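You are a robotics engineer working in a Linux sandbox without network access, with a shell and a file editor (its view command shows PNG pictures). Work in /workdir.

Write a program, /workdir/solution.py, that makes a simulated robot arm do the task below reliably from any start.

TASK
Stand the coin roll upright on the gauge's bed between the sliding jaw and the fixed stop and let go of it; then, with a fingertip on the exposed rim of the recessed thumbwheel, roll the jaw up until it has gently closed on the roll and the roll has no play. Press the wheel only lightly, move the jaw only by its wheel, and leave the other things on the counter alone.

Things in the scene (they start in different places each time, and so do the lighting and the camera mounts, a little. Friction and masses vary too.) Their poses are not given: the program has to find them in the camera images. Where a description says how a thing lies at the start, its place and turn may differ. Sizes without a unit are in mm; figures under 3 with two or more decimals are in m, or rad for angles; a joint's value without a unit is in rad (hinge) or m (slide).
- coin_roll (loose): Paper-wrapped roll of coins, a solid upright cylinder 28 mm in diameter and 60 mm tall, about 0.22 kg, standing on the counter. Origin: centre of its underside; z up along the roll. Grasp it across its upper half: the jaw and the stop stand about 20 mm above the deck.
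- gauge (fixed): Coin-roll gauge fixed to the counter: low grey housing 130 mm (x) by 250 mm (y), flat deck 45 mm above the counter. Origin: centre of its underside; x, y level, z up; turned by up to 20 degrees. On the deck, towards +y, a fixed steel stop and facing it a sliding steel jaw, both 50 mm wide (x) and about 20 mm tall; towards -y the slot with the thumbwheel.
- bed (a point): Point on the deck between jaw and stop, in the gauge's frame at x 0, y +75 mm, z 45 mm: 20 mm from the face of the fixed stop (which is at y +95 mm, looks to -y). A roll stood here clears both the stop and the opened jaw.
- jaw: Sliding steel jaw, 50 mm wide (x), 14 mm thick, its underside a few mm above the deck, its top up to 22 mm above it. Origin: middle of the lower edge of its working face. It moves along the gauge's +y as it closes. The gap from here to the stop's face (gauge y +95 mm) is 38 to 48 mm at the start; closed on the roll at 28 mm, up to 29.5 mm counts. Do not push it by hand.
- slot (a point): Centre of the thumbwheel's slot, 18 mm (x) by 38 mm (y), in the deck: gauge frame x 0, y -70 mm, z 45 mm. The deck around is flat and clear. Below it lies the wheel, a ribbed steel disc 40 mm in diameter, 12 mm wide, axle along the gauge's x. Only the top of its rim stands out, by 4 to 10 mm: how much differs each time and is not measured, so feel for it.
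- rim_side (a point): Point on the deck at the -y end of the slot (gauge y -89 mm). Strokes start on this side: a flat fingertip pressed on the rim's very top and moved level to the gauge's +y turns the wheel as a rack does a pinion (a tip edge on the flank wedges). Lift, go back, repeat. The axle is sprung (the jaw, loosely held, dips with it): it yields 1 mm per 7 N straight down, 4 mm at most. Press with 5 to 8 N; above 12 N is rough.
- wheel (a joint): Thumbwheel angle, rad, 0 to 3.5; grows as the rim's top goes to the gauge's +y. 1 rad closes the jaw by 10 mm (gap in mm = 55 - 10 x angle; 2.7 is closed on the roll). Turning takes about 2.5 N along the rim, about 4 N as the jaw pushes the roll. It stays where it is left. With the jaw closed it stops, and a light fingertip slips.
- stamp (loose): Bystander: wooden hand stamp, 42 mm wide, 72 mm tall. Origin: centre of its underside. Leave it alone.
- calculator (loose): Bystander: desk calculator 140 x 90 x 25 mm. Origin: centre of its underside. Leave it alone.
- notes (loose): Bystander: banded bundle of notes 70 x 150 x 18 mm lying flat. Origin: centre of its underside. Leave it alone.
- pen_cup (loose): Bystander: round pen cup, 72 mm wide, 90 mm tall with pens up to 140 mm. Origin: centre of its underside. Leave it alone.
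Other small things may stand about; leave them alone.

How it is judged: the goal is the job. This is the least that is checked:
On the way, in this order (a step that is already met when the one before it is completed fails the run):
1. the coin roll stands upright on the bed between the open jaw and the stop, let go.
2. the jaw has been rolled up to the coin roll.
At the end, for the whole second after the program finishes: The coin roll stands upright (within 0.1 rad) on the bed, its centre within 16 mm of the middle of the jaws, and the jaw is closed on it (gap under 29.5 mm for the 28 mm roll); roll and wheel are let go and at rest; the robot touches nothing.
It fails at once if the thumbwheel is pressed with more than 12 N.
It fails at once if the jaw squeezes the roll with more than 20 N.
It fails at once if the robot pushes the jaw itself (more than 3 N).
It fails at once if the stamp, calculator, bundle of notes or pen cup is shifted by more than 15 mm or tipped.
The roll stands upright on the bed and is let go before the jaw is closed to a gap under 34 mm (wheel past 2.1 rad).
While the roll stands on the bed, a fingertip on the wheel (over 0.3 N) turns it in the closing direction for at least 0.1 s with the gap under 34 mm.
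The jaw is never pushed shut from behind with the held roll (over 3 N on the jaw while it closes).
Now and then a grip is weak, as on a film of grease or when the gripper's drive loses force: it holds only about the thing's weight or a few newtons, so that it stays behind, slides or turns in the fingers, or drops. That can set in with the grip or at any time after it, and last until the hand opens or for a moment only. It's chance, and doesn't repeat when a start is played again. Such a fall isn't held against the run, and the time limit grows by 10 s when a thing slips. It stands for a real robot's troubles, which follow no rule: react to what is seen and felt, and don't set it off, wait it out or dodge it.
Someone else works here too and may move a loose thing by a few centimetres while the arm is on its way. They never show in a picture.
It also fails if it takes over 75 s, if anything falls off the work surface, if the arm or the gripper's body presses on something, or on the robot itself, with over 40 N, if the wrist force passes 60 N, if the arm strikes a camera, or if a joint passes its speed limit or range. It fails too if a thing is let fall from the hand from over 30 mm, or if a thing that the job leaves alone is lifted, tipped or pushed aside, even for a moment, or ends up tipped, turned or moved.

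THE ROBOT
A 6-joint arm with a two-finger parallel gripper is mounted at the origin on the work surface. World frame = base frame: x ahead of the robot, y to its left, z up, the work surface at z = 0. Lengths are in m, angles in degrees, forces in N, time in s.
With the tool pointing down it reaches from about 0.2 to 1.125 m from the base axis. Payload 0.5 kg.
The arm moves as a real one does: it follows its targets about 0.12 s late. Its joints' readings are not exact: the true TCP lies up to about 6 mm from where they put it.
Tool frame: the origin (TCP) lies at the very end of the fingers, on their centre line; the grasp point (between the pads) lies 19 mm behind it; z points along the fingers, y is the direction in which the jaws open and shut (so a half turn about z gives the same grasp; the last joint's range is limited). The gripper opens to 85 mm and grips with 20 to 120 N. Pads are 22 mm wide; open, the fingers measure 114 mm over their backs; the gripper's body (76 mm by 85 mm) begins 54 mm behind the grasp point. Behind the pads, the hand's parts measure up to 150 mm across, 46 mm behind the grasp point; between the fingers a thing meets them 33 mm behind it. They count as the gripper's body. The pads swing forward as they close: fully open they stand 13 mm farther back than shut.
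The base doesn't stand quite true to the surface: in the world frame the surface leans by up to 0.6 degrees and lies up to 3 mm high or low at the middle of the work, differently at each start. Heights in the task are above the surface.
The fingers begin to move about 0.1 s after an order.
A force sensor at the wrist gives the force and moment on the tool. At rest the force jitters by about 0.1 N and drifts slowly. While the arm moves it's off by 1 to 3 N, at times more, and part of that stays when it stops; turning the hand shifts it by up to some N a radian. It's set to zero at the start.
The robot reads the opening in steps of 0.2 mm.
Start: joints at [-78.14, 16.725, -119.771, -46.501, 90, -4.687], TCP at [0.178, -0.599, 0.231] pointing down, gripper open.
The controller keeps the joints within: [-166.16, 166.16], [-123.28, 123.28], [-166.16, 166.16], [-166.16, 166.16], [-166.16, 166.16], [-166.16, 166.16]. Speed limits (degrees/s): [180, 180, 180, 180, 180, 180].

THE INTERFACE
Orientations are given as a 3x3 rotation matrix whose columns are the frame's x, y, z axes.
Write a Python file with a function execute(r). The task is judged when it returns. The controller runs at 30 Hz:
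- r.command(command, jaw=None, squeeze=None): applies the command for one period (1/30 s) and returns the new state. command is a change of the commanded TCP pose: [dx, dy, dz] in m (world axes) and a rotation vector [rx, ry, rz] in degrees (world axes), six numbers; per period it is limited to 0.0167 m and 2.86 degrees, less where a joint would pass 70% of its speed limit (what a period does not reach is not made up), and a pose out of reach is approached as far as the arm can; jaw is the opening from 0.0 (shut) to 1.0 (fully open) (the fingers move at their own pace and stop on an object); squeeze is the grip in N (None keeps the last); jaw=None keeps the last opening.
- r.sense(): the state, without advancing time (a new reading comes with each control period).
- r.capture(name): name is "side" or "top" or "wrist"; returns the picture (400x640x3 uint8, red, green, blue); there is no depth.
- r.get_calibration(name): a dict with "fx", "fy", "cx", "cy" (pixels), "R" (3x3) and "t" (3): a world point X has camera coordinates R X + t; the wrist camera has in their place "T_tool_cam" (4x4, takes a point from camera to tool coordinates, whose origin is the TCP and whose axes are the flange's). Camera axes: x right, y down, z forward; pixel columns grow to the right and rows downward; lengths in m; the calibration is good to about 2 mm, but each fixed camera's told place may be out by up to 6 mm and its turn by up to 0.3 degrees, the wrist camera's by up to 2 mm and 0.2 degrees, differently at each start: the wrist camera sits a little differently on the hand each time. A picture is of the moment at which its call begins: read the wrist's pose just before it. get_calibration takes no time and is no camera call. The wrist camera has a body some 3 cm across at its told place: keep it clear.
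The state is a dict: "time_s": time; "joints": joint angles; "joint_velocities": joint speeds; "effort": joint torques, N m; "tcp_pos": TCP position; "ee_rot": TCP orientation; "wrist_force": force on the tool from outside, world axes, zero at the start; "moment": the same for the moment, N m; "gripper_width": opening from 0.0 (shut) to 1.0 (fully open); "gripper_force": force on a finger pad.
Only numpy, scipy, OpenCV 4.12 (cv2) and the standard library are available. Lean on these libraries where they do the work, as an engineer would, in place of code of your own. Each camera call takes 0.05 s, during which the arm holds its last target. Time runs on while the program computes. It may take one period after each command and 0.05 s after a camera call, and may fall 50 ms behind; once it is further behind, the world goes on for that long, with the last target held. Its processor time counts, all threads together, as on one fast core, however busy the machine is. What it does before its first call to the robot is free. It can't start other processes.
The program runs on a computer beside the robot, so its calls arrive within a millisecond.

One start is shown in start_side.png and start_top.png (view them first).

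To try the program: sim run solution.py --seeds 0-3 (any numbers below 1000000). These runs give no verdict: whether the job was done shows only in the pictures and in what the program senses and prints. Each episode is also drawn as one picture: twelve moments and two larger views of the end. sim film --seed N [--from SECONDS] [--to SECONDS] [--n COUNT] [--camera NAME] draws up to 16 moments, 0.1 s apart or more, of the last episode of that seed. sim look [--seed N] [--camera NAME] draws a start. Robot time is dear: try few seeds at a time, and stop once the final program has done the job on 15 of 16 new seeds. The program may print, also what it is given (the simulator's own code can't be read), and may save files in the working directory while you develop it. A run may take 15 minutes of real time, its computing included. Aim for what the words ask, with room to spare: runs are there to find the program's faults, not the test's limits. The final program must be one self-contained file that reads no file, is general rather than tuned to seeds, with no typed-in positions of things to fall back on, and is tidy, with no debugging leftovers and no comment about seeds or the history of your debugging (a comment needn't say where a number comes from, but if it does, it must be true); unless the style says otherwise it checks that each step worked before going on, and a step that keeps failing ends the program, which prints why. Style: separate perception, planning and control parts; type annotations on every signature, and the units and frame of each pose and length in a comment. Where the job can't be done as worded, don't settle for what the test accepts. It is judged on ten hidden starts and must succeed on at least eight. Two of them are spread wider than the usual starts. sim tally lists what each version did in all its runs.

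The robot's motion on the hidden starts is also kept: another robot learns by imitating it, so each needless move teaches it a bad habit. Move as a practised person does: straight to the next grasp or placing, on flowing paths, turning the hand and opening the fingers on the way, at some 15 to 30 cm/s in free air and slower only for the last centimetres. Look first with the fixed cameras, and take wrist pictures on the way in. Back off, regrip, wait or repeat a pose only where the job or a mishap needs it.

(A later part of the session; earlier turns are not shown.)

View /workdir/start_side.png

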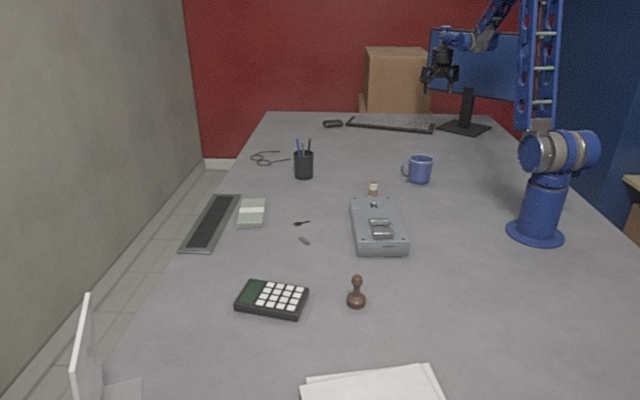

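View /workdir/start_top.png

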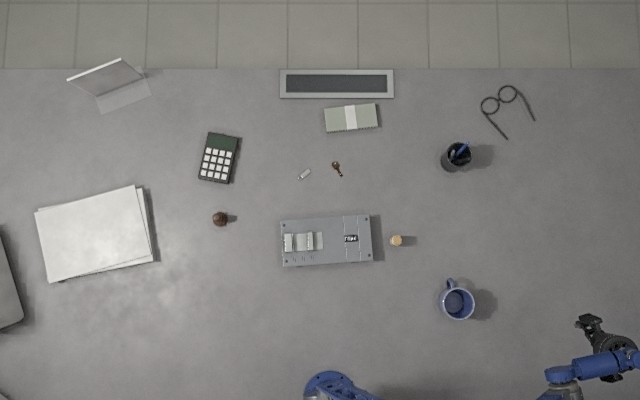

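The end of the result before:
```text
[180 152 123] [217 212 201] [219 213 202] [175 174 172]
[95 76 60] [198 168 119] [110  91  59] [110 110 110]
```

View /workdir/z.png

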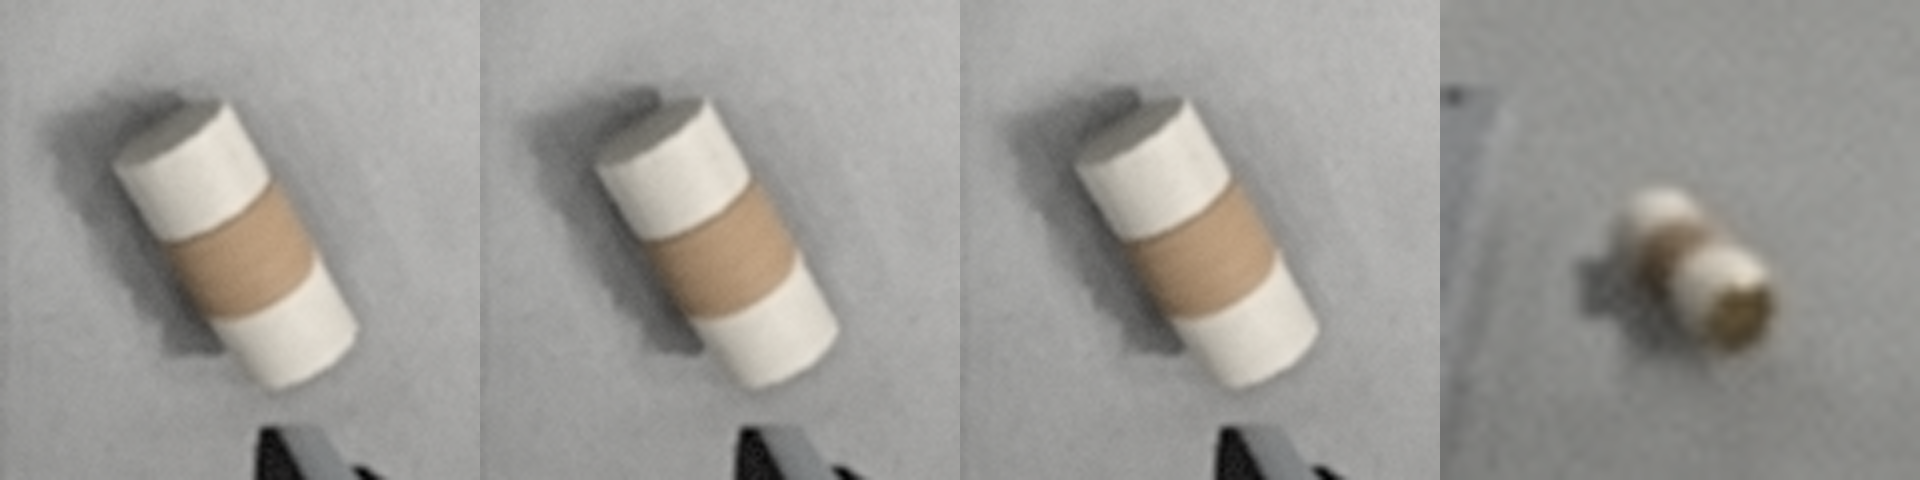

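```bash
cd /workdir; cp solution.py v1.py; python3 - <<'E'
s=open('v1.py').read()
def between(a,b): return s[s.index(a):s.index(b)]
def sub(a,b,new):
    global s
    s=s[:s.index(a)]+new+(s[s.index(b):] if b else '')
def rep(a,b):
    global s
    assert s.count(a)==1,a
    s=s.replace(a,b)
rep("from typing import Any, Callable","from itertools import product\nfrom typing import Any, Callable")
rep("Array = np.ndarray\n","Array = np.ndarray\nAttitude = tuple[float, float]  # the hand's yaw and lean, rad; see hand_axes\n")
rep("COIN_RADIUS = 0.0122  # the brass disc that shows at the roll's end","COIN_RADIUS = 0.0122  # the brass disc that shows at the roll's top; the underside is plain\nBAND_HALF = 0.010  # half the width of the brown band round the roll's middle")
rep("DECK_HALF = np.array([0.065, 0.125])\n","DECK_HALF = np.array([0.065, 0.125])\nSTOP_FACE = 0.095  # y\nJAW_HEIGHT = 0.022\n")
rep('''why."""

''','''why."""


class Mishap(Exception):
    """The roll is not where or as it should be, and has to be looked for again."""

''')
rep('''        return (points - self.origin) @ self.axes
''','''        return (points - self.origin) @ self.axes

    def outside(self, points: Array) -> Array:
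        """Level distance (m) of world points from the housing; 0 over the deck."""
        return np.linalg.norm(np.maximum(np.abs(self.to_local(points)[..., :2]) - DECK_HALF, 0), axis=-1)


@dataclass
class Roll:
    """The roll's pose, in the world unless said otherwise."""
    top: Array  # centre of the coin end, m
    axis: Array  # unit vector from the underside to the top

    @property
    def middle(self) -> Array:
        """Its centre, m."""
        return self.top - self.axis * ROLL_LENGTH / 2

    @property
    def foot(self) -> Array:
        """The centre of its underside, m."""
        return self.top - self.axis * ROLL_LENGTH

    @property
    def standing(self) -> bool:
        """Whether it is upright."""
        return bool(self.axis[2] > 0.9)
''')
rep('''    def sees(self''','''    def level_patch(self, centre: Array, cell: float, half: int) -> Array:
        """The level square round `centre` (world, m) in cells of `cell` m; columns along x, rows along y."""
        steps = np.eye(3)[:2] * cell
        return self.rectify(centre - half * steps.sum(0), *steps, (2 * half + 1, 2 * half + 1))

    def colours(self, points: Array) -> Array:
        """Float RGB values at a 2-D array of world points (m)."""
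        pixels = self.project(points).astype(np.float32)
        return cv2.remap(self.image, pixels, None, cv2.INTER_LINEAR).astype(np.float32)

    def sees(self''')
rep('''MAP_CORNER = np''','''Sighting = tuple[View, Array, Array]  # a picture, a point in the gauge frame (m) and its pixel

MAP_CORNER = np''')
s=s.replace("list[tuple[View, Array, Array]]","list[Sighting]")
rep('''wrist picture: (view, point in the gauge frame (m), pixel)."""''','''wrist picture, near where `gauge` puts them."""''')
rep('''    steps = gauge.axes.T[:2] * cell
''','')
rep('''        side = 2 * (half + reach) + 1
        patch = grey(view.rectify(centre - (half + reach) * steps.sum(0), *steps, (side, side)))
''','''        patch = grey(view.level_patch(centre, cell, half + reach))
''')
rep("centre + shift @ steps","centre + np.r_[shift, 0] * cell")
rep('''def find_gauge(''','''def chroma(image: Array) -> Array:
    """Brassiness relative to brightness, which shadows hardly change."""
    return brassiness(image) / (grey(image) + 15)


def centroid(weights: Array) -> Array:
    """Column and row of the centre of mass of the positive part of a picture."""
    moments = cv2.moments(np.maximum(weights, 0).astype(np.float32))
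    return np.array([moments["m10"], moments["m01"]]) / moments["m00"]


def find_gauge(''')
rep('''            blob = cv2.moments(np.maximum(match - 0.85 * peak, 0))
            shift = np.array([blob["m10"], blob["m01"]]) / blob["m00"] - reach
''','''            shift = centroid(match - 0.85 * peak) - reach
''')
sub("def find_roll(","class Path:",'''def spot_roll(top: View) -> Array | None:
    """Roughly where the roll is (world, m, at the height of a standing roll's top), from the top picture."""
    brass = brassiness(counter_map(top, ROLL_LENGTH))
    blobs = cv2.GaussianBlur(brass, (0, 0), 2) - cv2.GaussianBlur(brass, (0, 0), 8)
    _, peak, _, (col, row) = cv2.minMaxLoc(blobs)
    return np.r_[MAP_CORNER + np.array([row, col]) * MAP_CELL, ROLL_LENGTH] if peak > 14 else None


def coin_from_above(top: View, near: Array) -> Array | None:
    """Centre (world, m) of the brass spot close to `near` (world, m) in the top picture. It shares the
    camera's error of some mm, so it serves to measure how far the roll moves."""
    cell, half = 0.001, 35  # m, cells
    brass = cv2.GaussianBlur(brassiness(top.level_patch(near, cell, half)), (0, 0), 1.5)
    brass -= np.median(brass)
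    excess = brass - 0.45 * brass.max()
    if brass.max() < 25 or not 0.7 < np.sum(excess > 0) * cell ** 2 / (np.pi * COIN_RADIUS ** 2) < 1.8:
        return None
    return near + np.r_[centroid(excess) - half, 0] * cell


def find_coin(view: View, near: Array, reach: float) -> Array | None:
    """Centre (world, m) of the level brass disc on the roll's top, looked for within `reach` (m) of
    `near` (world, m) in a wrist picture. Its apparent size gives its distance."""
    if not view.sees(near, -50):
        return None
    half = int((reach + ROLL_RADIUS) / 0.001)
    _, peak, _, place = cv2.minMaxLoc(cv2.blur(brassiness(view.level_patch(near, 0.001, half)), (19, 19)))
    if peak < 15:
        return None
    centre = near + np.r_[np.array(place) - half, 0] * 0.001
    angles = np.linspace(0, 2 * np.pi, 48, endpoint=False)
    spokes = np.column_stack([np.cos(angles), np.sin(angles), np.zeros_like(angles)])
    radii = np.arange(0.001, 0.022, 0.0002)  # m
    profiles = cv2.blur(chroma(view.colours(centre + spokes[:, None] * radii[:, None])), (5, 1))
    beyond = profiles < 0.5 * np.median(profiles[:, :25])
    rim = (spokes[:, :2] * radii[beyond.argmax(axis=1), None]) * 1000  # mm

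    def off_circle(circle: Array) -> Array:
        return np.linalg.norm(rim - circle[:2], axis=1) - circle[2]

    fit = least_squares(off_circle, np.r_[rim.mean(0), COIN_RADIUS * 1000], loss="cauchy", f_scale=0.5,
                        max_nfev=20, ftol=1e-4)
    x, y, radius = fit.x / 1000
    if np.mean(np.abs(fit.fun) < 0.8) < 0.75 or not 0.7 < radius / COIN_RADIUS < 1.4:
        return None
    return view.eye + (centre + [x, y, 0] - view.eye) * COIN_RADIUS / radius


def find_held_roll(view: View, near: Array, across: Array) -> Roll | None:
    """The roll in the hand, its top near `near` (world, m). It can only swing about `across` (world), the
    direction in which the pads close; the place of its band shows by how much."""
    top = find_coin(view, near, 0.025)
    if top is None:
        return None
    swings = np.radians(np.arange(-20, 20.1, 0.5))
    axes = Rotation.from_rotvec(np.outer(swings, across)).apply(UP)
    front = np.cross(axes, across)
    front *= np.sign(front @ (view.eye - top))[:, None]
    depths = np.arange(0.008, 0.0525, 0.001)  # below the top, m
    in_band = np.abs(depths - ROLL_LENGTH / 2) < BAND_HALF
    tint = chroma(view.colours(top + ROLL_RADIUS * front[:, None] - axes[:, None] * depths[:, None]))
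    contrast = tint[:, in_band].mean(axis=1) - tint[:, ~in_band].mean(axis=1)
    if contrast.max() < 0.1:
        return None
    return Roll(top, unit(np.maximum(contrast - 0.8 * contrast.max(), 0) @ axes))


def find_lying_roll(view: View, near: Array) -> Roll | None:
    """A roll on its side whose band shows at `near` (world, m, at the height of its axis) in a wrist picture.
    Which end is the top is left open."""
    cell, half = 0.001, 45  # m, cells
    patch = cv2.GaussianBlur(view.level_patch(near, cell, half), (0, 0), 1)
    tint = chroma(patch)
    _, labels = cv2.connectedComponents((tint > 0.55 * tint[half, half]).astype(np.uint8))
    band = labels == labels[half, half]
    if not 0.6 < band.sum() * cell ** 2 / (4 * BAND_HALF * ROLL_RADIUS) < 1.9:
        return None
    on_axis = near + np.r_[centroid(band) - half, 0] * cell
    on_skin = view.on_level(view.project(on_axis), near[2] + 0.8 * ROLL_RADIUS)
    angles = np.radians(np.arange(0, 360, 3))
    spokes = np.column_stack([np.cos(angles), np.sin(angles), np.zeros_like(angles)])
    ring = grey(view.colours(on_skin + spokes[:, None] * np.linspace(0.019, 0.026, 6)[:, None])).mean(axis=1)
    white = np.clip(ring / np.percentile(ring, 90) - 0.85, 0, 0.1)
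    both_ends = np.minimum(white, np.roll(white, len(white) // 2)) @ np.exp(2j * angles)
    if abs(both_ends) < 1.0:
        return None
    axis = np.array([np.cos(np.angle(both_ends) / 2), np.sin(np.angle(both_ends) / 2), 0.0])
    return Roll(on_axis + axis * ((on_skin - on_axis) @ axis + ROLL_LENGTH / 2), axis)


def with_top_told(view: View, lying: Roll) -> Roll | None:
    """The lying roll with its top at the coin end; None if the picture shows neither end well."""
    if (view.eye - lying.middle) @ lying.axis < 0:
        lying = Roll(lying.foot, -lying.axis)
    if unit(view.eye - lying.top) @ lying.axis < 0.25 or not view.sees(lying.top, 10):
        return None
    probes = lying.top + np.outer(np.linspace(-0.004, 0.004, 17), lying.axis)
    tint = cv2.blur(chroma(view.colours(probes[None])), (5, 1))
    return lying if tint.max() > 0.2 else Roll(lying.foot, -lying.axis)


def search_roll(view: View, gauge: Gauge, counter: float) -> Roll | None:
    """The roll anywhere in a wrist picture, standing or lying, on the deck or the counter (world z, m)."""
    brass = cv2.GaussianBlur(brassiness(view.image.astype(np.float32)), (0, 0), 5)
    for _ in range(4):
        _, peak, _, pixel = cv2.minMaxLoc(brass)
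        if peak < 20:
            break
        cv2.circle(brass, pixel, 18, 0, -1)
        pixel = np.array(pixel, float)
        on_deck = gauge.outside(view.on_level(pixel, gauge.origin[2] + ROLL_RADIUS)) == 0
        floor = gauge.origin[2] if on_deck else counter
        top = find_coin(view, view.on_level(pixel, floor + ROLL_LENGTH), 0.005)
        if top is not None and top[2] > counter + ROLL_LENGTH - 0.015:
            return Roll(top, UP)
        lying = find_lying_roll(view, view.on_level(pixel, floor + ROLL_RADIUS))
        if lying is not None:
            return lying
    return None


def find_bystanders(top: View, gauge: Gauge) -> Array:
    """Points (world x, y, m) covered by large dark or blue things, which may be tall."""
    height = 0.07  # m
    image = cv2.GaussianBlur(counter_map(top, height), (0, 0), 1)
    level = grey(image)
    mask = (level < 0.55 * np.median(level)) | (image[..., 2] - image[..., 0] > 20)
    mask = cv2.morphologyEx(mask.astype(np.uint8), cv2.MORPH_CLOSE, np.ones((3, 3), np.uint8))
    mask = cv2.morphologyEx(mask, cv2.MORPH_OPEN, cv2.getStructuringElement(cv2.MORPH_ELLIPSE, (15, 15)))
    points = MAP_CORNER + np.argwhere(mask[::3, ::3]) * 3 * MAP_CELL
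    return points[gauge.outside(np.c_[points, np.full(len(points), height)]) > 0]


# --------------------------------------------------------------------------------------------------
# Planning
# --------------------------------------------------------------------------------------------------

TALL = 0.145  # the tallest bystander's top, world z, m

# The hand as spheres: x, y, z (tool frame) and radius, m. Fingers, knuckles, body, wrist, camera.
HAND = np.array([[0, side * y, z, radius] for side in (-1, 1)
                 for y, z, radius in ((0.034, -0.011, 0.012), (0.038, -0.035, 0.014), (0.050, -0.070, 0.024))]
                + [[0, 0, -0.115, 0.048], [0, 0, -0.165, 0.048], [0, 0, -0.215, 0.055], [0.076, 0, -0.143, 0.022]])


def hand_axes(yaw: float, lean: float = 0.0) -> Array:
    """Tool axes (world). At zero lean the fingers point down and close along the x of a frame turned by `yaw`,
    with the wrist camera on that frame's -y side. A positive lean tips the hand over away from the camera."""
    c, s = np.cos(yaw), np.sin(yaw)
    return np.array([[s, -c, 0.0], [-c, -s, 0.0], [0.0, 0.0, -1.0]]) @ Rotation.from_rotvec([0, lean, 0]).as_matrix()


def last_joint(yaw: float, place: Array) -> float:
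    """About the last joint's angle (rad) for a hand with this yaw at `place` (world, m)."""
    return float(np.arctan2(place[1], place[0]) + np.radians(85) - yaw)


def unwound(yaw: float, place: Array) -> float:
    """`yaw` give or take whole turns, such that the last joint is nearest the middle of its range."""
    return yaw + 2 * np.pi * round(last_joint(yaw, place) / (2 * np.pi))


def attitude_of(axes: Array, place: Array) -> Attitude:
    """The attitude nearest to the tool axes (world) at `place` (world, m)."""
    return unwound(np.arctan2(-axes[1, 1], -axes[0, 1]), place), np.arctan2(axes[2, 0], -axes[2, 2])


@dataclass
class HandPose:
    """A pose for the hand."""
    place: Array  # TCP, world, m
    attitude: Attitude


class Planner:
    """Chooses poses and paths that keep clear of the housing and the bystanders."""

    def __init__(self, gauge: Gauge, bystanders: Array) -> None:
        self.gauge = gauge
        self.bystanders = bystanders  # world x, y, m

    def room(self, pose: HandPose) -> float:
        """The gap (m) round the open hand, less a margin at the bystanders; -1 if the wrist cannot turn so far."""
        yaw, lean = pose.attitude
        if abs(last_joint(yaw, pose.place)) > np.radians(155) - abs(lean) / 2:
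            return -1.0
        centres, radii = pose.place + HAND[:, :3] @ hand_axes(yaw, lean).T, HAND[:, 3]
        local = self.gauge.to_local(centres)
        to_housing = np.hypot(self.gauge.outside(centres), np.maximum(local[:, 2], 0))
        to_jaws = np.linalg.norm(np.maximum(np.abs(local - BED) - [0.025, 0.045, JAW_HEIGHT], 0), axis=1)
        level = np.linalg.norm(centres[:, None, :2] - self.bystanders, axis=2).min(axis=1, initial=1.0)
        to_others = np.hypot(level, np.maximum(centres[:, 2] - TALL, 0)) - 0.02
        return float((np.minimum.reduce([to_housing, to_jaws, to_others]) - radii).min())

    def best(self, poses: list[HandPose], yaw: float) -> HandPose:
        """The pose that has room, with as little turn away from `yaw` as may be."""
        def merit(pose: HandPose) -> float:
            return min(self.room(pose), 0.015) - 0.003 * abs(pose.attitude[0] - yaw)

        return max(poses, key=merit)

    def upright_grasp(self, roll: Roll) -> HandPose:
        """A grasp from above across the upper half, with the hand turned as for the bed if there is room."""
        place = roll.top - GRASP_DEPTH * UP
        turns = np.radians(np.arange(-120, 91, 10))
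        return self.best([HandPose(place, (self.gauge.yaw + turn, 0.0)) for turn in turns], self.gauge.yaw)

    def lying_grasp(self, roll: Roll, yaw: float) -> HandPose:
        """A grasp on a lying roll, with a yaw near `yaw`: leaning over its top end if there is room, so that a
        quarter turn stands it up; else from straight above, across it or by its ends."""
        heading = np.arctan2(-roll.axis[0], roll.axis[1])
        for lean in np.radians([45, 30]):
            place = roll.middle + 0.003 * roll.axis
            pose = self.best([HandPose(place, (unwound(heading + flip, place), sign * lean))
                              for flip, sign in ((0, 1), (np.pi, -1))], yaw)
            if self.room(pose) > 0.002:
                return pose
        place = roll.middle - 0.007 * UP
        return self.best([HandPose(place, (unwound(heading + k * np.pi / 2, place), 0.0)) for k in range(4)], yaw)

    def open_spot(self, near: Array, yaw: float, lean: float) -> HandPose:
        """A pose close to `near` (world, m) and `yaw` in which the hand can put the roll on the counter and
        has room to take it again."""
        def merit(pose: HandPose) -> float:
            if self.gauge.outside(pose.place) < 0.12 or np.linalg.norm(pose.place[:2]) < 0.4:
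                return -2.0
            return (min(self.room(pose), 0.04) - 0.05 * np.linalg.norm(pose.place - near)
                    - 0.005 * abs(pose.attitude[0] - yaw))

        steps = (-0.05, 0.0, 0.05)  # m
        return max((HandPose(near + [dx, dy, 0], (yaw + turn, lean))
                    for dx, dy, turn in product(steps, (-0.1,) + steps, np.radians(np.arange(-90, 91, 45)))), key=merit)

    def passing_height(self, start: Array, goal: Array) -> float:
        """The height (world z, m) at which a thing's underside passes safely from start to goal (world, m)."""
        way = (goal - start)[:2]
        along = np.clip((self.bystanders - start[:2]) @ way / max(way @ way, 1e-9), 0, 1)
        nearest = np.linalg.norm(self.bystanders - start[:2] - along[:, None] * way, axis=1).min(initial=1.0)
        return TALL + 0.025 if nearest < 0.065 else self.gauge.origin[2] + JAW_HEIGHT + 0.03

    def approach(self, start: Array, goal: Array) -> Path:
        """The empty hand's way down onto `goal` (world, m), its last stretch upright."""
        if start[2] > goal[2] + 0.15:
            return Path([start, goal + 0.17 * UP, goal + 0.03 * UP, goal])
        height = max(start[2], goal[2] + 0.09, self.passing_height(start, goal))
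        return Path([start, np.r_[start[:2], height], np.r_[goal[:2], height], goal + 0.03 * UP, goal])

    def carry(self, start: Array, goal: Array, hang: float) -> Path:
        """An arch from start to goal (TCP, world, m) for a load that hangs `hang` (m) below the TCP."""
        height = self.passing_height(start, goal) + hang
        over_start, over_goal = np.r_[start[:2], height], np.r_[goal[:2], height]
        span = np.linalg.norm(over_goal - over_start)
        way = (over_goal - over_start) / max(span, 1e-9)
        climb = min(0.5 * span, float(np.clip(2 * (self.gauge.outside(start) - 0.03), 0.02, 0.2)))
        return Path([start, over_start, over_start + climb * way, over_goal - min(0.08, 0.4 * span) * way,
                     over_goal, goal + 0.01 * UP, goal], end_speed=0.015)


''')
rep("self.speeds = np","speeds = np");rep("self.speeds[1:] + self.speeds[:-1]","speeds[1:] + speeds[:-1]")
rep("squeeze=50.0","squeeze=SQUEEZE")
rep("GRASP_DEPTH = 0.028 ","SQUEEZE = 35.0  # N\nGRASP_DEPTH = 0.028 ")
rep('("top", "side", "wrist")','("top", "wrist")')
rep('''    def look(self''','''    @property
    def attitude(self) -> Attitude:
        """The ordered attitude."""
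        return attitude_of(self.target_axes, self.target)

    def look(self''')
sub("    def follow(self","    def settle(",'''    def follow(self, path: Path, attitude: Attitude, watch: Callable[[float], Array | None] | None = None) -> None:
        """Run along a path while turning to `attitude`. `watch` is called each period with the distance to go (m)
        and may return a corrected end point (world, m), which the rest of the path is bent to."""
        first, final = np.array(self.attitude), np.array(attitude)
        askew = Rotation.from_matrix(self.target_axes @ hand_axes(*first).T).as_rotvec()
        duration = path.times[-1]
        pace = min(1.0, duration / (1.4 * np.linalg.norm(final - first) + 1e-9))  # leaves time for the turn
        wanted, eased, bend = np.zeros((3, 3))  # the correction and two stages of its smoothing, world, m
        clock, to_go = 0.0, path.length
        while clock < duration or np.linalg.norm(wanted - bend) > 0.0005:
            eased = eased + 0.4 * (wanted - eased)
            bend = bend + 0.4 * (eased - bend)
            astray = np.linalg.norm((wanted - bend)[:2])
            clock += pace * PERIOD * (1.0 if to_go > 0.07 else ramp(1.7 - astray / 0.005))
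            place, to_go = path.at(clock)
            turned = ease(clock / (0.8 * duration))
            self.order(place + bend, Rotation.from_rotvec(askew * (1 - turned)).as_matrix()
                       @ hand_axes(*(first + (final - first) * turned)))
            end = watch(to_go) if watch else None
            if end is not None:
                wanted = end - path.points[-1]

    def rise(self, height: float) -> None:
        """Go straight up by `height` (m)."""
        self.follow(Path([self.target, self.target + height * UP]), self.attitude)

    def grip(self) -> None:
        """Close the fingers until they squeeze or meet."""
        self.opening = 0.0
        for _ in range(24):
            self.hold()
            if self.state["gripper_force"] > 0.7 * SQUEEZE or self.width < ROLL_RADIUS:
                return

    def release(self, opening: float) -> None:
        """Open the fingers to `opening` (m); returns once they are well off what they held."""
        clear = min(self.width + 0.012, opening - 0.002)
        self.opening = opening
        for _ in range(24):
            if self.width > clear:
                return
            self.hold()

''')
rep("def settle(self, tolerance: float = 0.0015)","def settle(self, tolerance: float)")
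rep('''    def lift(self, rim_height: float) -> None:
        """Take the fingertip off the rim, whose top is at `rim_height` (world z, m)."""
''','''    def lift(self) -> float:
        """Take the fingertip off the rim. Returns the height of the rim's top (world z, m)."""
        rim_height = self.arm.position[2] + 0.001
''')
rep('''rim_height + 0.001:
                return
        raise StepFailed("the fingertip did not come off the wheel")
''','''rim_height + 0.001:
                return rim_height
        raise StepFailed("the fingertip did not come off the wheel")

    def touch(self) -> Array:
        """Lower the fingertip onto the rim. Returns the force reading without contact (world, N)."""
        zero = self.arm.feel_down(0.008, self.arm.target[2] - self.gauge.origin[2] + 0.005, 1.2)
        if zero is None:
            raise StepFailed("the fingertip did not meet the wheel")
        return zero

    def go_back(self, rim_height: float) -> None:
        """Hop back to just above the start of a stroke; the rim's top is at `rim_height` (world z, m)."""
        here, there = self.arm.target, np.r_[self.start_point()[:2], rim_height]
        self.arm.follow(Path([here, (here + there) / 2 + 0.004 * UP, there + 0.007 * UP, there + 0.003 * UP], 0.06),
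                        (self.gauge.yaw, 0.0))
''')
sub("class Job:",None,'''class Job:
    """The steps of the task and what is known about the scene."""
    OPENING = 0.060  # for taking and leaving the roll, m
    BUMP = 9.0  # an upward force that means the hand has run into something, N

    def __init__(self, robot: Any) -> None:
        self.arm = Arm(robot)
        top = self.arm.look("top")
        self.gauge = find_gauge(top)
        self.planner = Planner(self.gauge, find_bystanders(top, self.gauge))
        spot = spot_roll(top)
        if spot is None:
            raise StepFailed("the coin roll is not in the top picture")
        self.roll = Roll(spot, UP)  # as last seen
        self.first_place = spot  # where the roll's top was at the start, world, m
        self.counter = 0.0  # the counter's height, world z, m
        self.held = self.roll  # the roll in the tool frame, while it is held
        self.sightings: list[Sighting] = []
        self.gauge_time = -np.inf  # when the wrist camera last fixed the gauge's pose, s
        self.look_time = -np.inf  # when the last wrist picture was taken, s

    # Looking.

    def glance(self) -> View:
        """Take a wrist picture, and improve the gauge's pose with any screws in it."""
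        self.look_time = self.arm.time
        view = self.arm.look("wrist")
        seen = find_screws(view, self.gauge)
        if len(seen) >= 2:
            sightings = (self.sightings + seen)[-7:]
            gauge = fit_gauge(sightings, self.gauge)
            errors = [np.linalg.norm(view.project(gauge.to_world(screw)) - pixel) for _, screw, pixel in seen]
            if np.sort(errors)[1] < 4:
                self.sightings, self.gauge_time = sightings, self.look_time
                self.gauge = self.planner.gauge = gauge
                self.counter = gauge.origin[2] - DECK_HEIGHT
            print("gauge", round(self.arm.time, 2), np.round(errors, 1), np.round(gauge.origin * 1e3, 1), round(np.degrees(gauge.yaw), 2))  # DEV
        return view

    def screws_in_view(self) -> bool:
        """Whether the screws at the wheel's end lie in the part of the wrist picture that the hand leaves free."""
        x, y, z = (self.gauge.to_world(SCREWS[:2].mean(axis=0)) - self.arm.position) @ self.arm.axes
        return bool(-0.01 - 0.25 * z < x < 0.095 + 0.2 * z and abs(y) < 0.06 + 0.8 * z)

    def survey(self) -> None:
        """Fix the gauge's pose from above the wheel, for when the pictures on the way have not done so."""
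        for y in (-0.04, -0.09, 0.0):
            began = self.arm.time
            self.move_over(self.gauge.to_world(np.array([0.0, y, 0.11])), self.gauge.yaw)
            self.glance()
            if self.gauge_time > began:
                return
        raise StepFailed("the wrist camera cannot make out the gauge")

    def move_over(self, place: Array, yaw: float) -> None:
        """Move the hand, rising first, to a viewpoint (world, m) and let it come to rest."""
        start = self.arm.target
        height = max(start[2], place[2], self.planner.passing_height(start, place) + 0.03)
        self.arm.follow(Path([start, np.r_[start[:2], height], np.r_[place[:2], height]]), (yaw, 0.0))
        self.arm.settle(0.003)

    def look_over(self, point: Array) -> None:
        """Bring the wrist camera high above a point (world x, y, m)."""
        yaw = self.gauge.yaw
        self.move_over(np.r_[point[:2] - 0.076 * hand_axes(yaw)[:2, 0], 0.17], yaw)

    def watch_roll_stop(self) -> tuple[View, Roll | None]:
        """Look with the wrist camera until the roll is at rest or not to be seen."""
        before = None
        for _ in range(12):
            view = self.glance()
            roll = search_roll(view, self.gauge, self.counter)
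            if roll is None or (before is not None and np.linalg.norm(roll.middle - before.middle) < 0.002):
                break
            before = roll
            for _ in range(6):
                self.arm.hold()
        return view, roll

    def find_roll_again(self) -> None:
        """Find the roll after a mishap, however it stands or lies."""
        arm = self.arm
        arm.release(self.OPENING)
        arm.settle(0.003)
        for attempt in range(6):
            view, roll = self.watch_roll_stop()
            print("search", round(arm.time, 2), roll and (np.round(roll.middle * 1e3, 1), np.round(roll.axis, 2)))  # DEV
            if roll is None:
                spot = spot_roll(arm.look("top"))
                ahead = self.roll.top - 0.04 * arm.axes[:, 0]
                self.look_over(spot if spot is not None else ahead if attempt == 0 else ahead + [0, 0.12 * (-1) ** attempt, 0])
                continue
            told = roll if roll.standing else with_top_told(view, roll)
            if told is not None:
                self.roll = told
                return
            self.look_over(roll.middle + 0.13 * roll.axis * np.copysign(1, roll.axis @ arm.axes[:, 0]))
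        raise StepFailed("the coin roll is lost from sight")

    def on_bed(self, roll: Roll) -> bool:
        """Whether a roll stands on the bed, well within the jaws' width."""
        x, y, z = self.gauge.to_local(roll.foot) - BED
        return bool(roll.standing and abs(x) < 0.011 and -0.016 < y < 0.010 and abs(z) < 0.010)

    # Handling the roll.

    def stop_on_bump(self, free: float) -> None:
        """Back off if the upward force is well over `free` (N), the reading without contact."""
        if self.arm.force[2] - free > self.BUMP:
            self.arm.order(self.arm.position + 0.003 * UP, self.arm.target_axes)
            raise Mishap("the hand ran into something on its way down")

    def check_grip(self) -> None:
        """Raise a mishap if the fingers have closed on nothing."""
        if self.arm.width < 1.3 * ROLL_RADIUS:
            raise Mishap("the roll is not in the hand")

    def held_in_world(self) -> Roll:
        """The held roll's pose in the world."""
        return Roll(self.arm.position + self.arm.axes @ self.held.top, self.arm.axes @ self.held.axis)

    def see_held(self, near: Array) -> bool:
        """Measure the held roll, its top near `near` (world, m), in a new picture. Returns whether that worked."""
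        roll = find_held_roll(self.glance(), near, self.arm.axes[:, 1])
        if roll is not None:
            self.held = Roll((roll.top - self.arm.position) @ self.arm.axes, roll.axis @ self.arm.axes)
        print("held", round(self.arm.time, 2), roll and (np.round(self.held.top * 1e3, 1), np.round(self.held.foot * 1e3, 1)), round(self.arm.state["gripper_force"], 1))  # DEV
        return roll is not None

    def pick(self) -> None:
        """Go to the standing roll, following it with the wrist camera, and grip it."""
        arm = self.arm
        grasp = self.planner.upright_grasp(self.roll)
        path = self.planner.approach(arm.target, grasp.place)
        marks = [mark for mark in (0.16, 0.09, 0.045) if mark < path.length]  # distances to go for pictures, m
        free, misses = arm.force[2], 0

        def watch(to_go: float) -> Array | None:
            nonlocal misses
            self.stop_on_bump(free)
            if not marks or to_go > marks[0]:
                return None
            marks.pop(0)
            top = find_coin(self.glance(), self.roll.top, 0.08)
            print("coin", round(arm.time, 2), round(to_go, 3), None if top is None else np.round(top * 1e3, 1))  # DEV
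            misses = misses + 1 if top is None else 0
            if misses >= 2 and not marks:
                raise Mishap("the roll is not under the hand")
            if top is None:
                return None
            self.roll = Roll(top, UP)
            return top - GRASP_DEPTH * UP

        arm.opening = self.OPENING
        arm.follow(path, grasp.attitude, watch)
        if not self.sightings:
            self.counter = self.roll.foot[2]
        arm.settle(0.005)
        arm.grip()
        self.check_grip()
        if not self.see_held(self.roll.top) or abs(self.held.top[0]) > 0.007:
            raise Mishap("the roll does not sit well in the hand")

    def put_down(self) -> None:
        """Stand the slipping roll on the nearest flat place."""
        arm = self.arm
        foot = self.held_in_world().foot + arm.target - arm.position
        if self.gauge.outside(foot) > 0.035:
            spot = np.r_[foot[:2], self.counter]
        else:
            x, y, _ = self.gauge.to_local(foot)
            spot = self.gauge.to_world(np.array([np.clip(x, -0.04, 0.04), -0.02, 0.0]))
            if foot[2] < spot[2] + 0.015:
                spot = np.r_[foot[:2], self.counter]
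        goal = arm.target + spot - foot + 0.01 * UP
        free = arm.force[2]

        def watch(_: float) -> None:
            self.check_grip()
            self.stop_on_bump(free)

        if goal[2] < arm.target[2]:
            arm.follow(Path([arm.target, np.r_[goal[:2], arm.target[2]], goal], 0.2, 0.02), arm.attitude, watch)
        arm.feel_down(0.025, 0.025, 1.8)

    def carry_to_bed(self) -> bool:
        """Carry the roll to just above the bed, watching the grip. Returns False, short of the bed, if the
        wrist camera has not made out the gauge on the way."""
        arm = self.arm
        attitude = (self.gauge.yaw, 0.0)
        gripped, free = self.held, arm.force[2]

        def above_bed() -> Array:
            return self.gauge.to_world(BED) + 0.004 * UP - hand_axes(*attitude) @ self.held.foot

        path = self.planner.carry(arm.target, above_bed(), self.held.foot[2])
        marks = [0.035]  # distance to go for the last picture, m

        def watch(to_go: float) -> Array | None:
            self.check_grip()
            self.roll = self.held_in_world()
            if to_go < 0.05:
                self.stop_on_bump(free)
            slipping = arm.state["gripper_force"] < 0.4 * SQUEEZE
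            age = arm.time - self.look_time
            if marks and to_go < marks[0]:
                marks.pop()
                if not self.sightings:
                    raise LookupError
                self.see_held(self.roll.top)
            elif to_go > 0.07 and age > (0.3 if self.screws_in_view() else 0.6):
                slipping |= not self.see_held(self.roll.top) or np.linalg.norm(self.held.foot - gripped.foot) > 0.005
            if slipping and to_go > 0.11:
                self.put_down()
                raise Mishap("the roll was slipping in the hand")
            return above_bed()

        try:
            arm.follow(path, attitude, watch)
        except LookupError:
            return False
        return True

    def place(self) -> None:
        """Carry the roll to the bed, stand it there and let go."""
        arm = self.arm
        if not self.carry_to_bed():
            self.survey()
            self.carry_to_bed()
        touched = arm.feel_down(0.015, 0.012, 1.8) is not None
        self.roll = self.held_in_world()
        print("set", round(arm.time, 2), touched, np.round(self.gauge.to_local(self.roll.foot) * 1e3, 1))  # DEV
        arm.release(self.OPENING)

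    def stand_up(self) -> None:
        """Take the lying roll to an open place on the counter. Stand it up there if it could be gripped with
        the hand leaning; else lay it down there for another try."""
        arm = self.arm
        grasp = self.planner.lying_grasp(self.roll, arm.attitude[0])
        yaw, lean = grasp.attitude
        by_ends = abs(hand_axes(yaw)[:, 1] @ self.roll.axis) > 0.5
        free = arm.force[2]
        print("lying grasp", np.degrees(grasp.attitude), by_ends, self.planner.room(grasp))  # DEV

        def watch_descent(to_go: float) -> None:
            if to_go < 0.06:
                self.stop_on_bump(free)

        def watch_grip(_: float) -> None:
            self.check_grip()
            self.roll = self.held_in_world()

        arm.opening = FULL_OPENING if by_ends else self.OPENING - 0.008
        arm.follow(self.planner.approach(arm.target, grasp.place), grasp.attitude, watch_descent)
        arm.settle(0.002)
        arm.grip()
        self.held = Roll((self.roll.top - arm.position) @ arm.axes, self.roll.axis @ arm.axes)
        near = np.r_[self.first_place[:2], self.counter + (ROLL_LENGTH / 2 + 0.012 if lean else 0.015)]
        drop = self.planner.open_spot(near, yaw, lean - np.sign(lean) * np.pi / 2)
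        print("drop", np.round(drop.place, 3), np.degrees(drop.attitude), self.planner.room(drop))  # DEV
        arm.follow(self.planner.carry(arm.target, drop.place, 0.035), drop.attitude, watch_grip)
        arm.settle(0.003)
        if arm.feel_down(0.02, 0.03, 2.5) is None:
            raise Mishap("the roll did not meet the counter")
        self.roll = self.held_in_world()
        arm.release(FULL_OPENING if by_ends else self.OPENING)
        if lean:
            self.roll = Roll(self.roll.top, UP)
        else:
            arm.rise(0.06)
            self.find_roll_again()

    # Working the wheel.

    def go_to_wheel(self) -> None:
        """Leave the roll, check that it stands on the bed, and bring the shut fingers over the wheel."""
        arm = self.arm
        began, checked = arm.time, False

        def above_wheel() -> Array:
            return Thumb(arm, self.gauge).start_point() + (RIM_MAX_HEIGHT + 0.004) * UP

        def watch(to_go: float) -> Array | None:
            nonlocal checked
            if not checked and path.length - to_go > 0.02:
                checked = True
                top = find_coin(self.glance(), self.roll.top, 0.02)
                print("left", None if top is None else np.round(self.gauge.to_local(top) * 1e3, 1))  # DEV
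                if top is None or not self.on_bed(Roll(top, UP)):
                    raise Mishap("the roll does not stand on the bed")
                self.roll = Roll(top, UP)
            elif to_go > 0.012 and self.screws_in_view() and arm.time - self.look_time > 0.25:
                self.glance()
            if self.gauge.to_local(arm.position)[1] < BED[1] - 0.035:
                arm.opening = 0.0
            return above_wheel()

        start, goal = arm.target, above_wheel()
        over_start = np.r_[start[:2], max(start[2], self.roll.top[2] + 0.02)]
        path = Path([start, over_start, goal + 0.045 * UP, goal])
        arm.follow(path, (self.gauge.yaw, 0.0), watch)
        if not self.sightings:
            self.survey()
            arm.follow(Path([arm.target, above_wheel() + 0.03 * UP, above_wheel()]), (self.gauge.yaw, 0.0))

    def close_jaw(self) -> None:
        """Roll the wheel, stroke by stroke, until the jaw holds the roll against the stop."""
        arm = self.arm
        thumb = Thumb(arm, self.gauge)
        play = STOP_FACE - ROLL_RADIUS - self.gauge.to_local(self.roll.top)[1]  # from the roll to the stop, m
        stood = coin_from_above(arm.look("top"), self.roll.top)
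        travel = pushed = 0.0  # along the rim and of the roll, m
        for _ in range(7):
            zero = thumb.touch()  # DEV
            print("touch", round(arm.time, 2), np.round(self.gauge.to_local(arm.position) * 1e3, 1), np.round(zero, 2))  # DEV
            moved, stalled = thumb.stroke(zero)
            rim_height = thumb.lift()
            travel += moved
            stands = coin_from_above(arm.look("top"), self.roll.top)
            if stood is None or stands is None:
                closed = (stalled and travel > 0.015) or travel > MAX_RIM_TRAVEL + 0.015
            else:
                before, pushed = pushed, (stands - stood) @ thumb.along
                slipped = max(before, travel - MAX_RIM_TRAVEL) > 0.002 and pushed - before < moved / 2 - 0.003
                closed = pushed > play - 0.0025 and (stalled or slipped)
            print("stroke", round(arm.time, 2), round(moved * 1e3, 1), stalled, "pushed", round(pushed * 1e3, 1), "of", round(play * 1e3, 1), stood is None, stands is None, closed)  # DEV
            if closed:
                return
            thumb.go_back(rim_height)
        raise StepFailed("the jaw does not close on the roll")

    def run(self) -> None:
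        """The whole job."""
        for _ in range(6):
            try:
                while not self.on_bed(self.roll):
                    if self.arm.time > 60:
                        raise StepFailed("there is no time left to get the roll onto the bed")
                    if not self.roll.standing:
                        self.stand_up()
                        continue
                    self.pick()
                    self.place()
                    break
                self.go_to_wheel()
                break
            except Mishap as mishap:
                print(f"At {self.arm.time:.1f} s {mishap}; looking for the roll.")
                self.find_roll_again()
        else:
            raise StepFailed("the roll could not be stood on the bed")
        self.close_jaw()
        self.arm.rise(0.04)


def execute(r: Any) -> None:
    """Do the job; if a step keeps failing, stop and say why."""
    cv2.setNumThreads(1)
    try:
        Job(r).run()
        print("The jaw is closed on the roll.")
    except StepFailed as failure:
        print(f"Stopped: {failure}.")
''')
open('solution.py','w').write(s)
E
python3 - <<'E'
from tu import *
for f in runs():
    cal,pics,log=load(f);top=mk(cal,*pics[0]);g=find_gauge(top);r=spot_roll(top);print(f,len(find_bystanders(top,g)));S=[]
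    for n,st,im in pics[1:]:
        v=mk(cal,n,st,im)
        if n=='top':print('top',spot_roll(v));continue
        if n!='wrist':continue
        s=find_screws(v,g);S+=s
        if len(s)>1:g=fit_gauge(S,g)
        if st['gripper_force']>10:
            t=time.time();h=find_held_roll(v,st['tcp_pos']+.026*UP,st['ee_rot'][:,1]);print(' held',h and ((h.top-st['tcp_pos'])@st['ee_rot']*1e3,(h.foot-st['tcp_pos'])@st['ee_rot']*1e3,h.top*1e3),round(time.time()-t,3))
        else:
            t=time.time();h=search_roll(v,g,g.origin[2]-.045);k=h and not h.standing and with_top_told(v,h);print(round(st['time_s'],2),h and (h.top*1e3,g.to_local(h.top)*1e3,h.axis*10,round(np.linalg.norm(v.eye-h.top),3)),k and k.axis,round(time.time()-t,3))
E
```

```text
data/run_15067461.pkl 125
1.68 (array([ 482.4, -163.1,   51.8]), array([-132. , -210.6,    6.8]), array([ 0.,  0., 10.]), np.float64(0.357)) False 0.012
1.93 (array([ 481.6, -166. ,   54. ]), array([-133.7, -213.2,    9. ]), array([ 0.,  0., 10.]), np.float64(0.31)) False 0.008
2.18 (array([ 481.2, -169.3,   60.3]), array([-135. , -216.2,   15.3]), array([ 0.,  0., 10.]), np.float64(0.263)) False 0.009
2.43 (array([ 481.6, -170.1,   62.5]), array([-135. , -217.1,   17.5]), array([ 0.,  0., 10.]), np.float64(0.228)) False 0.008
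 held (array([  2.5,  -1.8, -28.7]), array([ 0.1, -1.8, 31.2]), array([ 484.5, -171.8,   64.7])) 0.003
 held (array([  2.1,  -1.8, -28.2]), array([ 0.1, -2.6, 31.8]), array([ 480.7, -169.8,   79.7])) 0.004
 held (array([  1.9,  -1.9, -27.9]), array([ 0.2, -2.5, 32. ]), array([ 480. , -159.8,  142.6])) 0.004
 held (array([  1.7,  -1.9, -27.5]), array([-0.2, -2.2, 32.5]), array([ 493.5, -122.3,  153.5])) 0.003
 held (array([  1.6,  -1.8, -27.4]), array([-0.1, -2.2, 32.6]), array([506.7, -39.7, 153.4])) 0.003
 held (array([  1.5,  -1.9, -27.2]), array([-0.2, -1.8, 32.8]), array([515.6,  47.7, 157.3])) 0.002
 held (array([  1.3,  -1.9, -27. ]), array([-0.2, -1.6, 33. ]), array([525.1, 118.9, 157.7])) 0.002
6.57 (array([529.2, 133. , 106.9]), array([ 1.8, 72.6, 63.4]), array([ 0.,  0., 10.]), np.float64(0.137)) False 0.01
6.82 (array([529. , 133.4, 106.4]), array([ 1.8, 73.1, 62.9]), array([ 0.,  0., 10.]), np.float64(0.143)) False 0.008
7.07 (array([529. , 132.9, 106.6]), array([ 1.6, 72.6, 63.1]), array([ 0.,  0., 10.]), np.float64(0.182)) False 0.008
7.32 None None 0.006
14.93 (array([527.4, 138.3, 107. ]), array([ 1.4, 78.5, 63.4]), array([ 0.,  0., 10.]), np.float64(0.228)) False 0.008
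top [0.5 0.2 0.1]
data/run_15070918.pkl 446
1.48 None None 0.005
1.73 (array([ 549. , -307.5,   57. ]), array([  46.4, -430. ,   12. ]), array([ 0.,  0., 10.]), np.float64(0.315)) False 0.008
1.98 (array([ 548.1, -309.3,   60.3]), array([  46.2, -432.1,   15.3]), array([ 0.,  0., 10.]), np.float64(0.264)) False 0.008
2.27 (array([ 547.9, -309.8,   61.3]), array([  46.1, -432.6,   16.3]), array([ 0.,  0., 10.]), np.float64(0.219)) False 0.008
 held (array([  1.1,   0.1, -27.6]), array([-0. ,  0.2, 32.4]), array([ 547.8, -311.3,   62.5])) 0.002
 held (array([  1. ,   0.2, -27.4]), array([-0.1, -0.7, 32.6]), array([ 544.7, -309. ,   76.6])) 0.002
 held (array([  1. ,   0.1, -27.5]), array([-0.1, -0.6, 32.5]), array([ 546.1, -297.2,  140.9])) 0.002
 held (array([  0.9,   0.1, -27.3]), array([-0.1, -0.1, 32.7]), array([ 564. , -254.3,  156.4])) 0.002
 held (array([  1. ,   0.1, -27.5]), array([-0.2, -0.2, 32.5]), array([ 586. , -170.2,  156.4])) 0.003
 held (array([  0.9,   0.1, -27.3]), array([-0.1, -0. , 32.7]), array([605.5, -83.5, 157.1])) 0.002
 held (array([  0.9,   0.1, -27.3]), array([-0.2,  0.4, 32.7]), array([628.8,   1.7, 161.6])) 0.003
 held (array([  1. ,   0.1, -27.4]), array([-0. ,  0.3, 32.6]), array([644.5,  83.5, 162.4])) 0.003
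 held (array([  1. ,   0.1, -27.5]), array([-0.1,  0.4, 32.5]), array([663.3, 157.2, 162.4])) 0.004
6.93 (array([669.7, 175.8, 110. ]), array([ 0.6, 72.7, 62.2]), array([ 0.,  0., 10.]), np.float64(0.136)) False 0.008
7.18 (array([669.9, 175.9, 109.8]), array([ 0.7, 72.9, 62. ]), array([ 0.,  0., 10.]), np.float64(0.143)) False 0.008
7.43 (array([669.7, 175.7, 109.9]), array([ 0.7, 72.6, 62.2]), array([ 0.,  0., 10.]), np.float64(0.185)) False 0.008
7.68 None None 0.006
15.9 (array([672.2, 181.9, 110. ]), array([ 0.3, 79.2, 62.7]), array([ 0.,  0., 10.]), np.float64(0.229)) False 0.008
top [0.7 0.2 0.1]
data/run_15124440.pkl 329
1.22 (array([ 473.8, -345.1,   67.7]), array([-104.2, -271.4,   22.7]), array([ 0.,  0., 10.]), np.float64(0.348)) False 0.006
1.47 (array([ 478.1, -336.9,   53.2]), array([ -99.3, -263.5,    8.2]), array([ 0.,  0., 10.]), np.float64(0.321)) False 0.006
1.72 (array([ 478. , -337.5,   54.2]), array([ -99.5, -264. ,    9.2]), array([ 0.,  0., 10.]), np.float64(0.275)) False 0.005
1.97 (array([ 477.9, -337.8,   54.5]), array([ -99.6, -264.3,    9.5]), array([ 0.,  0., 10.]), np.float64(0.229)) False 0.006
 held (array([  0.9,  -0.5, -29.3]), array([-0.3, -0.4, 30.7]), array([ 478.8, -339.6,   57.2])) 0.003
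top [ 0.5 -0.2  0.1]
4.65 (array([ 505.6, -219.8,   54.3]), array([ -62.3, -148. ,   12.2]), array([ 0.,  0., 10.]), np.float64(0.209)) False 0.006
top [ 0.5 -0.2  0.1]
5.15 (array([ 505.6, -219.8,   54.5]), array([ -62.4, -148.1,   12.6]), array([ 0.,  0., 10.]), np.float64(0.209)) False 0.006
top [ 0.5 -0.2  0.1]
5.65 (array([ 505.6, -219.8,   54.6]), array([ -62.4, -148.2,   12.8]), array([ 0.,  0., 10.]), np.float64(0.208)) False 0.006
top [ 0.5 -0.2  0.1]
6.15 (array([ 505.6, -219.8,   54.5]), array([ -62.4, -148.2,   12.7]), array([ 0.,  0., 10.]), np.float64(0.208)) False 0.006
data/run_15125515.pkl 388
1.45 None None 0.005
1.7 (array([ 472.2, -228.6,   51.6]), array([-146.5, -222.3,    6.6]), array([ 0.,  0., 10.]), np.float64(0.327)) False 0.011
1.95 (array([ 470.9, -234.1,   60.3]), array([-147.3, -227.8,   15.3]), array([ 0.,  0., 10.]), np.float64(0.271)) False 0.005
2.2 (array([ 470.8, -235.1,   62.6]), array([-147.4, -228.8,   17.6]), array([ 0.,  0., 10.]), np.float64(0.232)) False 0.005
 held (array([  0.6,  -0.2, -25.4]), array([-1.1, -0.1, 34.5]), array([ 471.3, -238.1,   66.9])) 0.002
top [ 0.4 -0.1  0.1]
4.85 (array([ 515.9, -108.8,   15.2]), array([-113.3,  -96. ,  -31. ]), array([ 4.5, -8.9,  0. ]), np.float64(0.269)) [-0.5  0.9 -0. ] 0.007
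top [ 0.4 -0.1  0.1]
5.35 (array([ 516.1, -108.9,   15.4]), array([-113.4,  -96.2,  -31. ]), array([ 4.5, -8.9,  0. ]), np.float64(0.268)) [-0.5  0.9 -0. ] 0.007
top [ 0.4 -0.1  0.1]
5.85 (array([ 516. , -109. ,   15.5]), array([-113.6,  -96.4,  -31. ]), array([ 4.5, -8.9,  0. ]), np.float64(0.268)) [-0.4  0.9 -0. ] 0.008
top [ 0.4 -0.1  0.1]
6.35 (array([ 516.1, -108.9,   15.5]), array([-113.6,  -96.5,  -31. ]), array([ 4.5, -8.9,  0. ]), np.float64(0.268)) [-0.5  0.9 -0. ] 0.007
```

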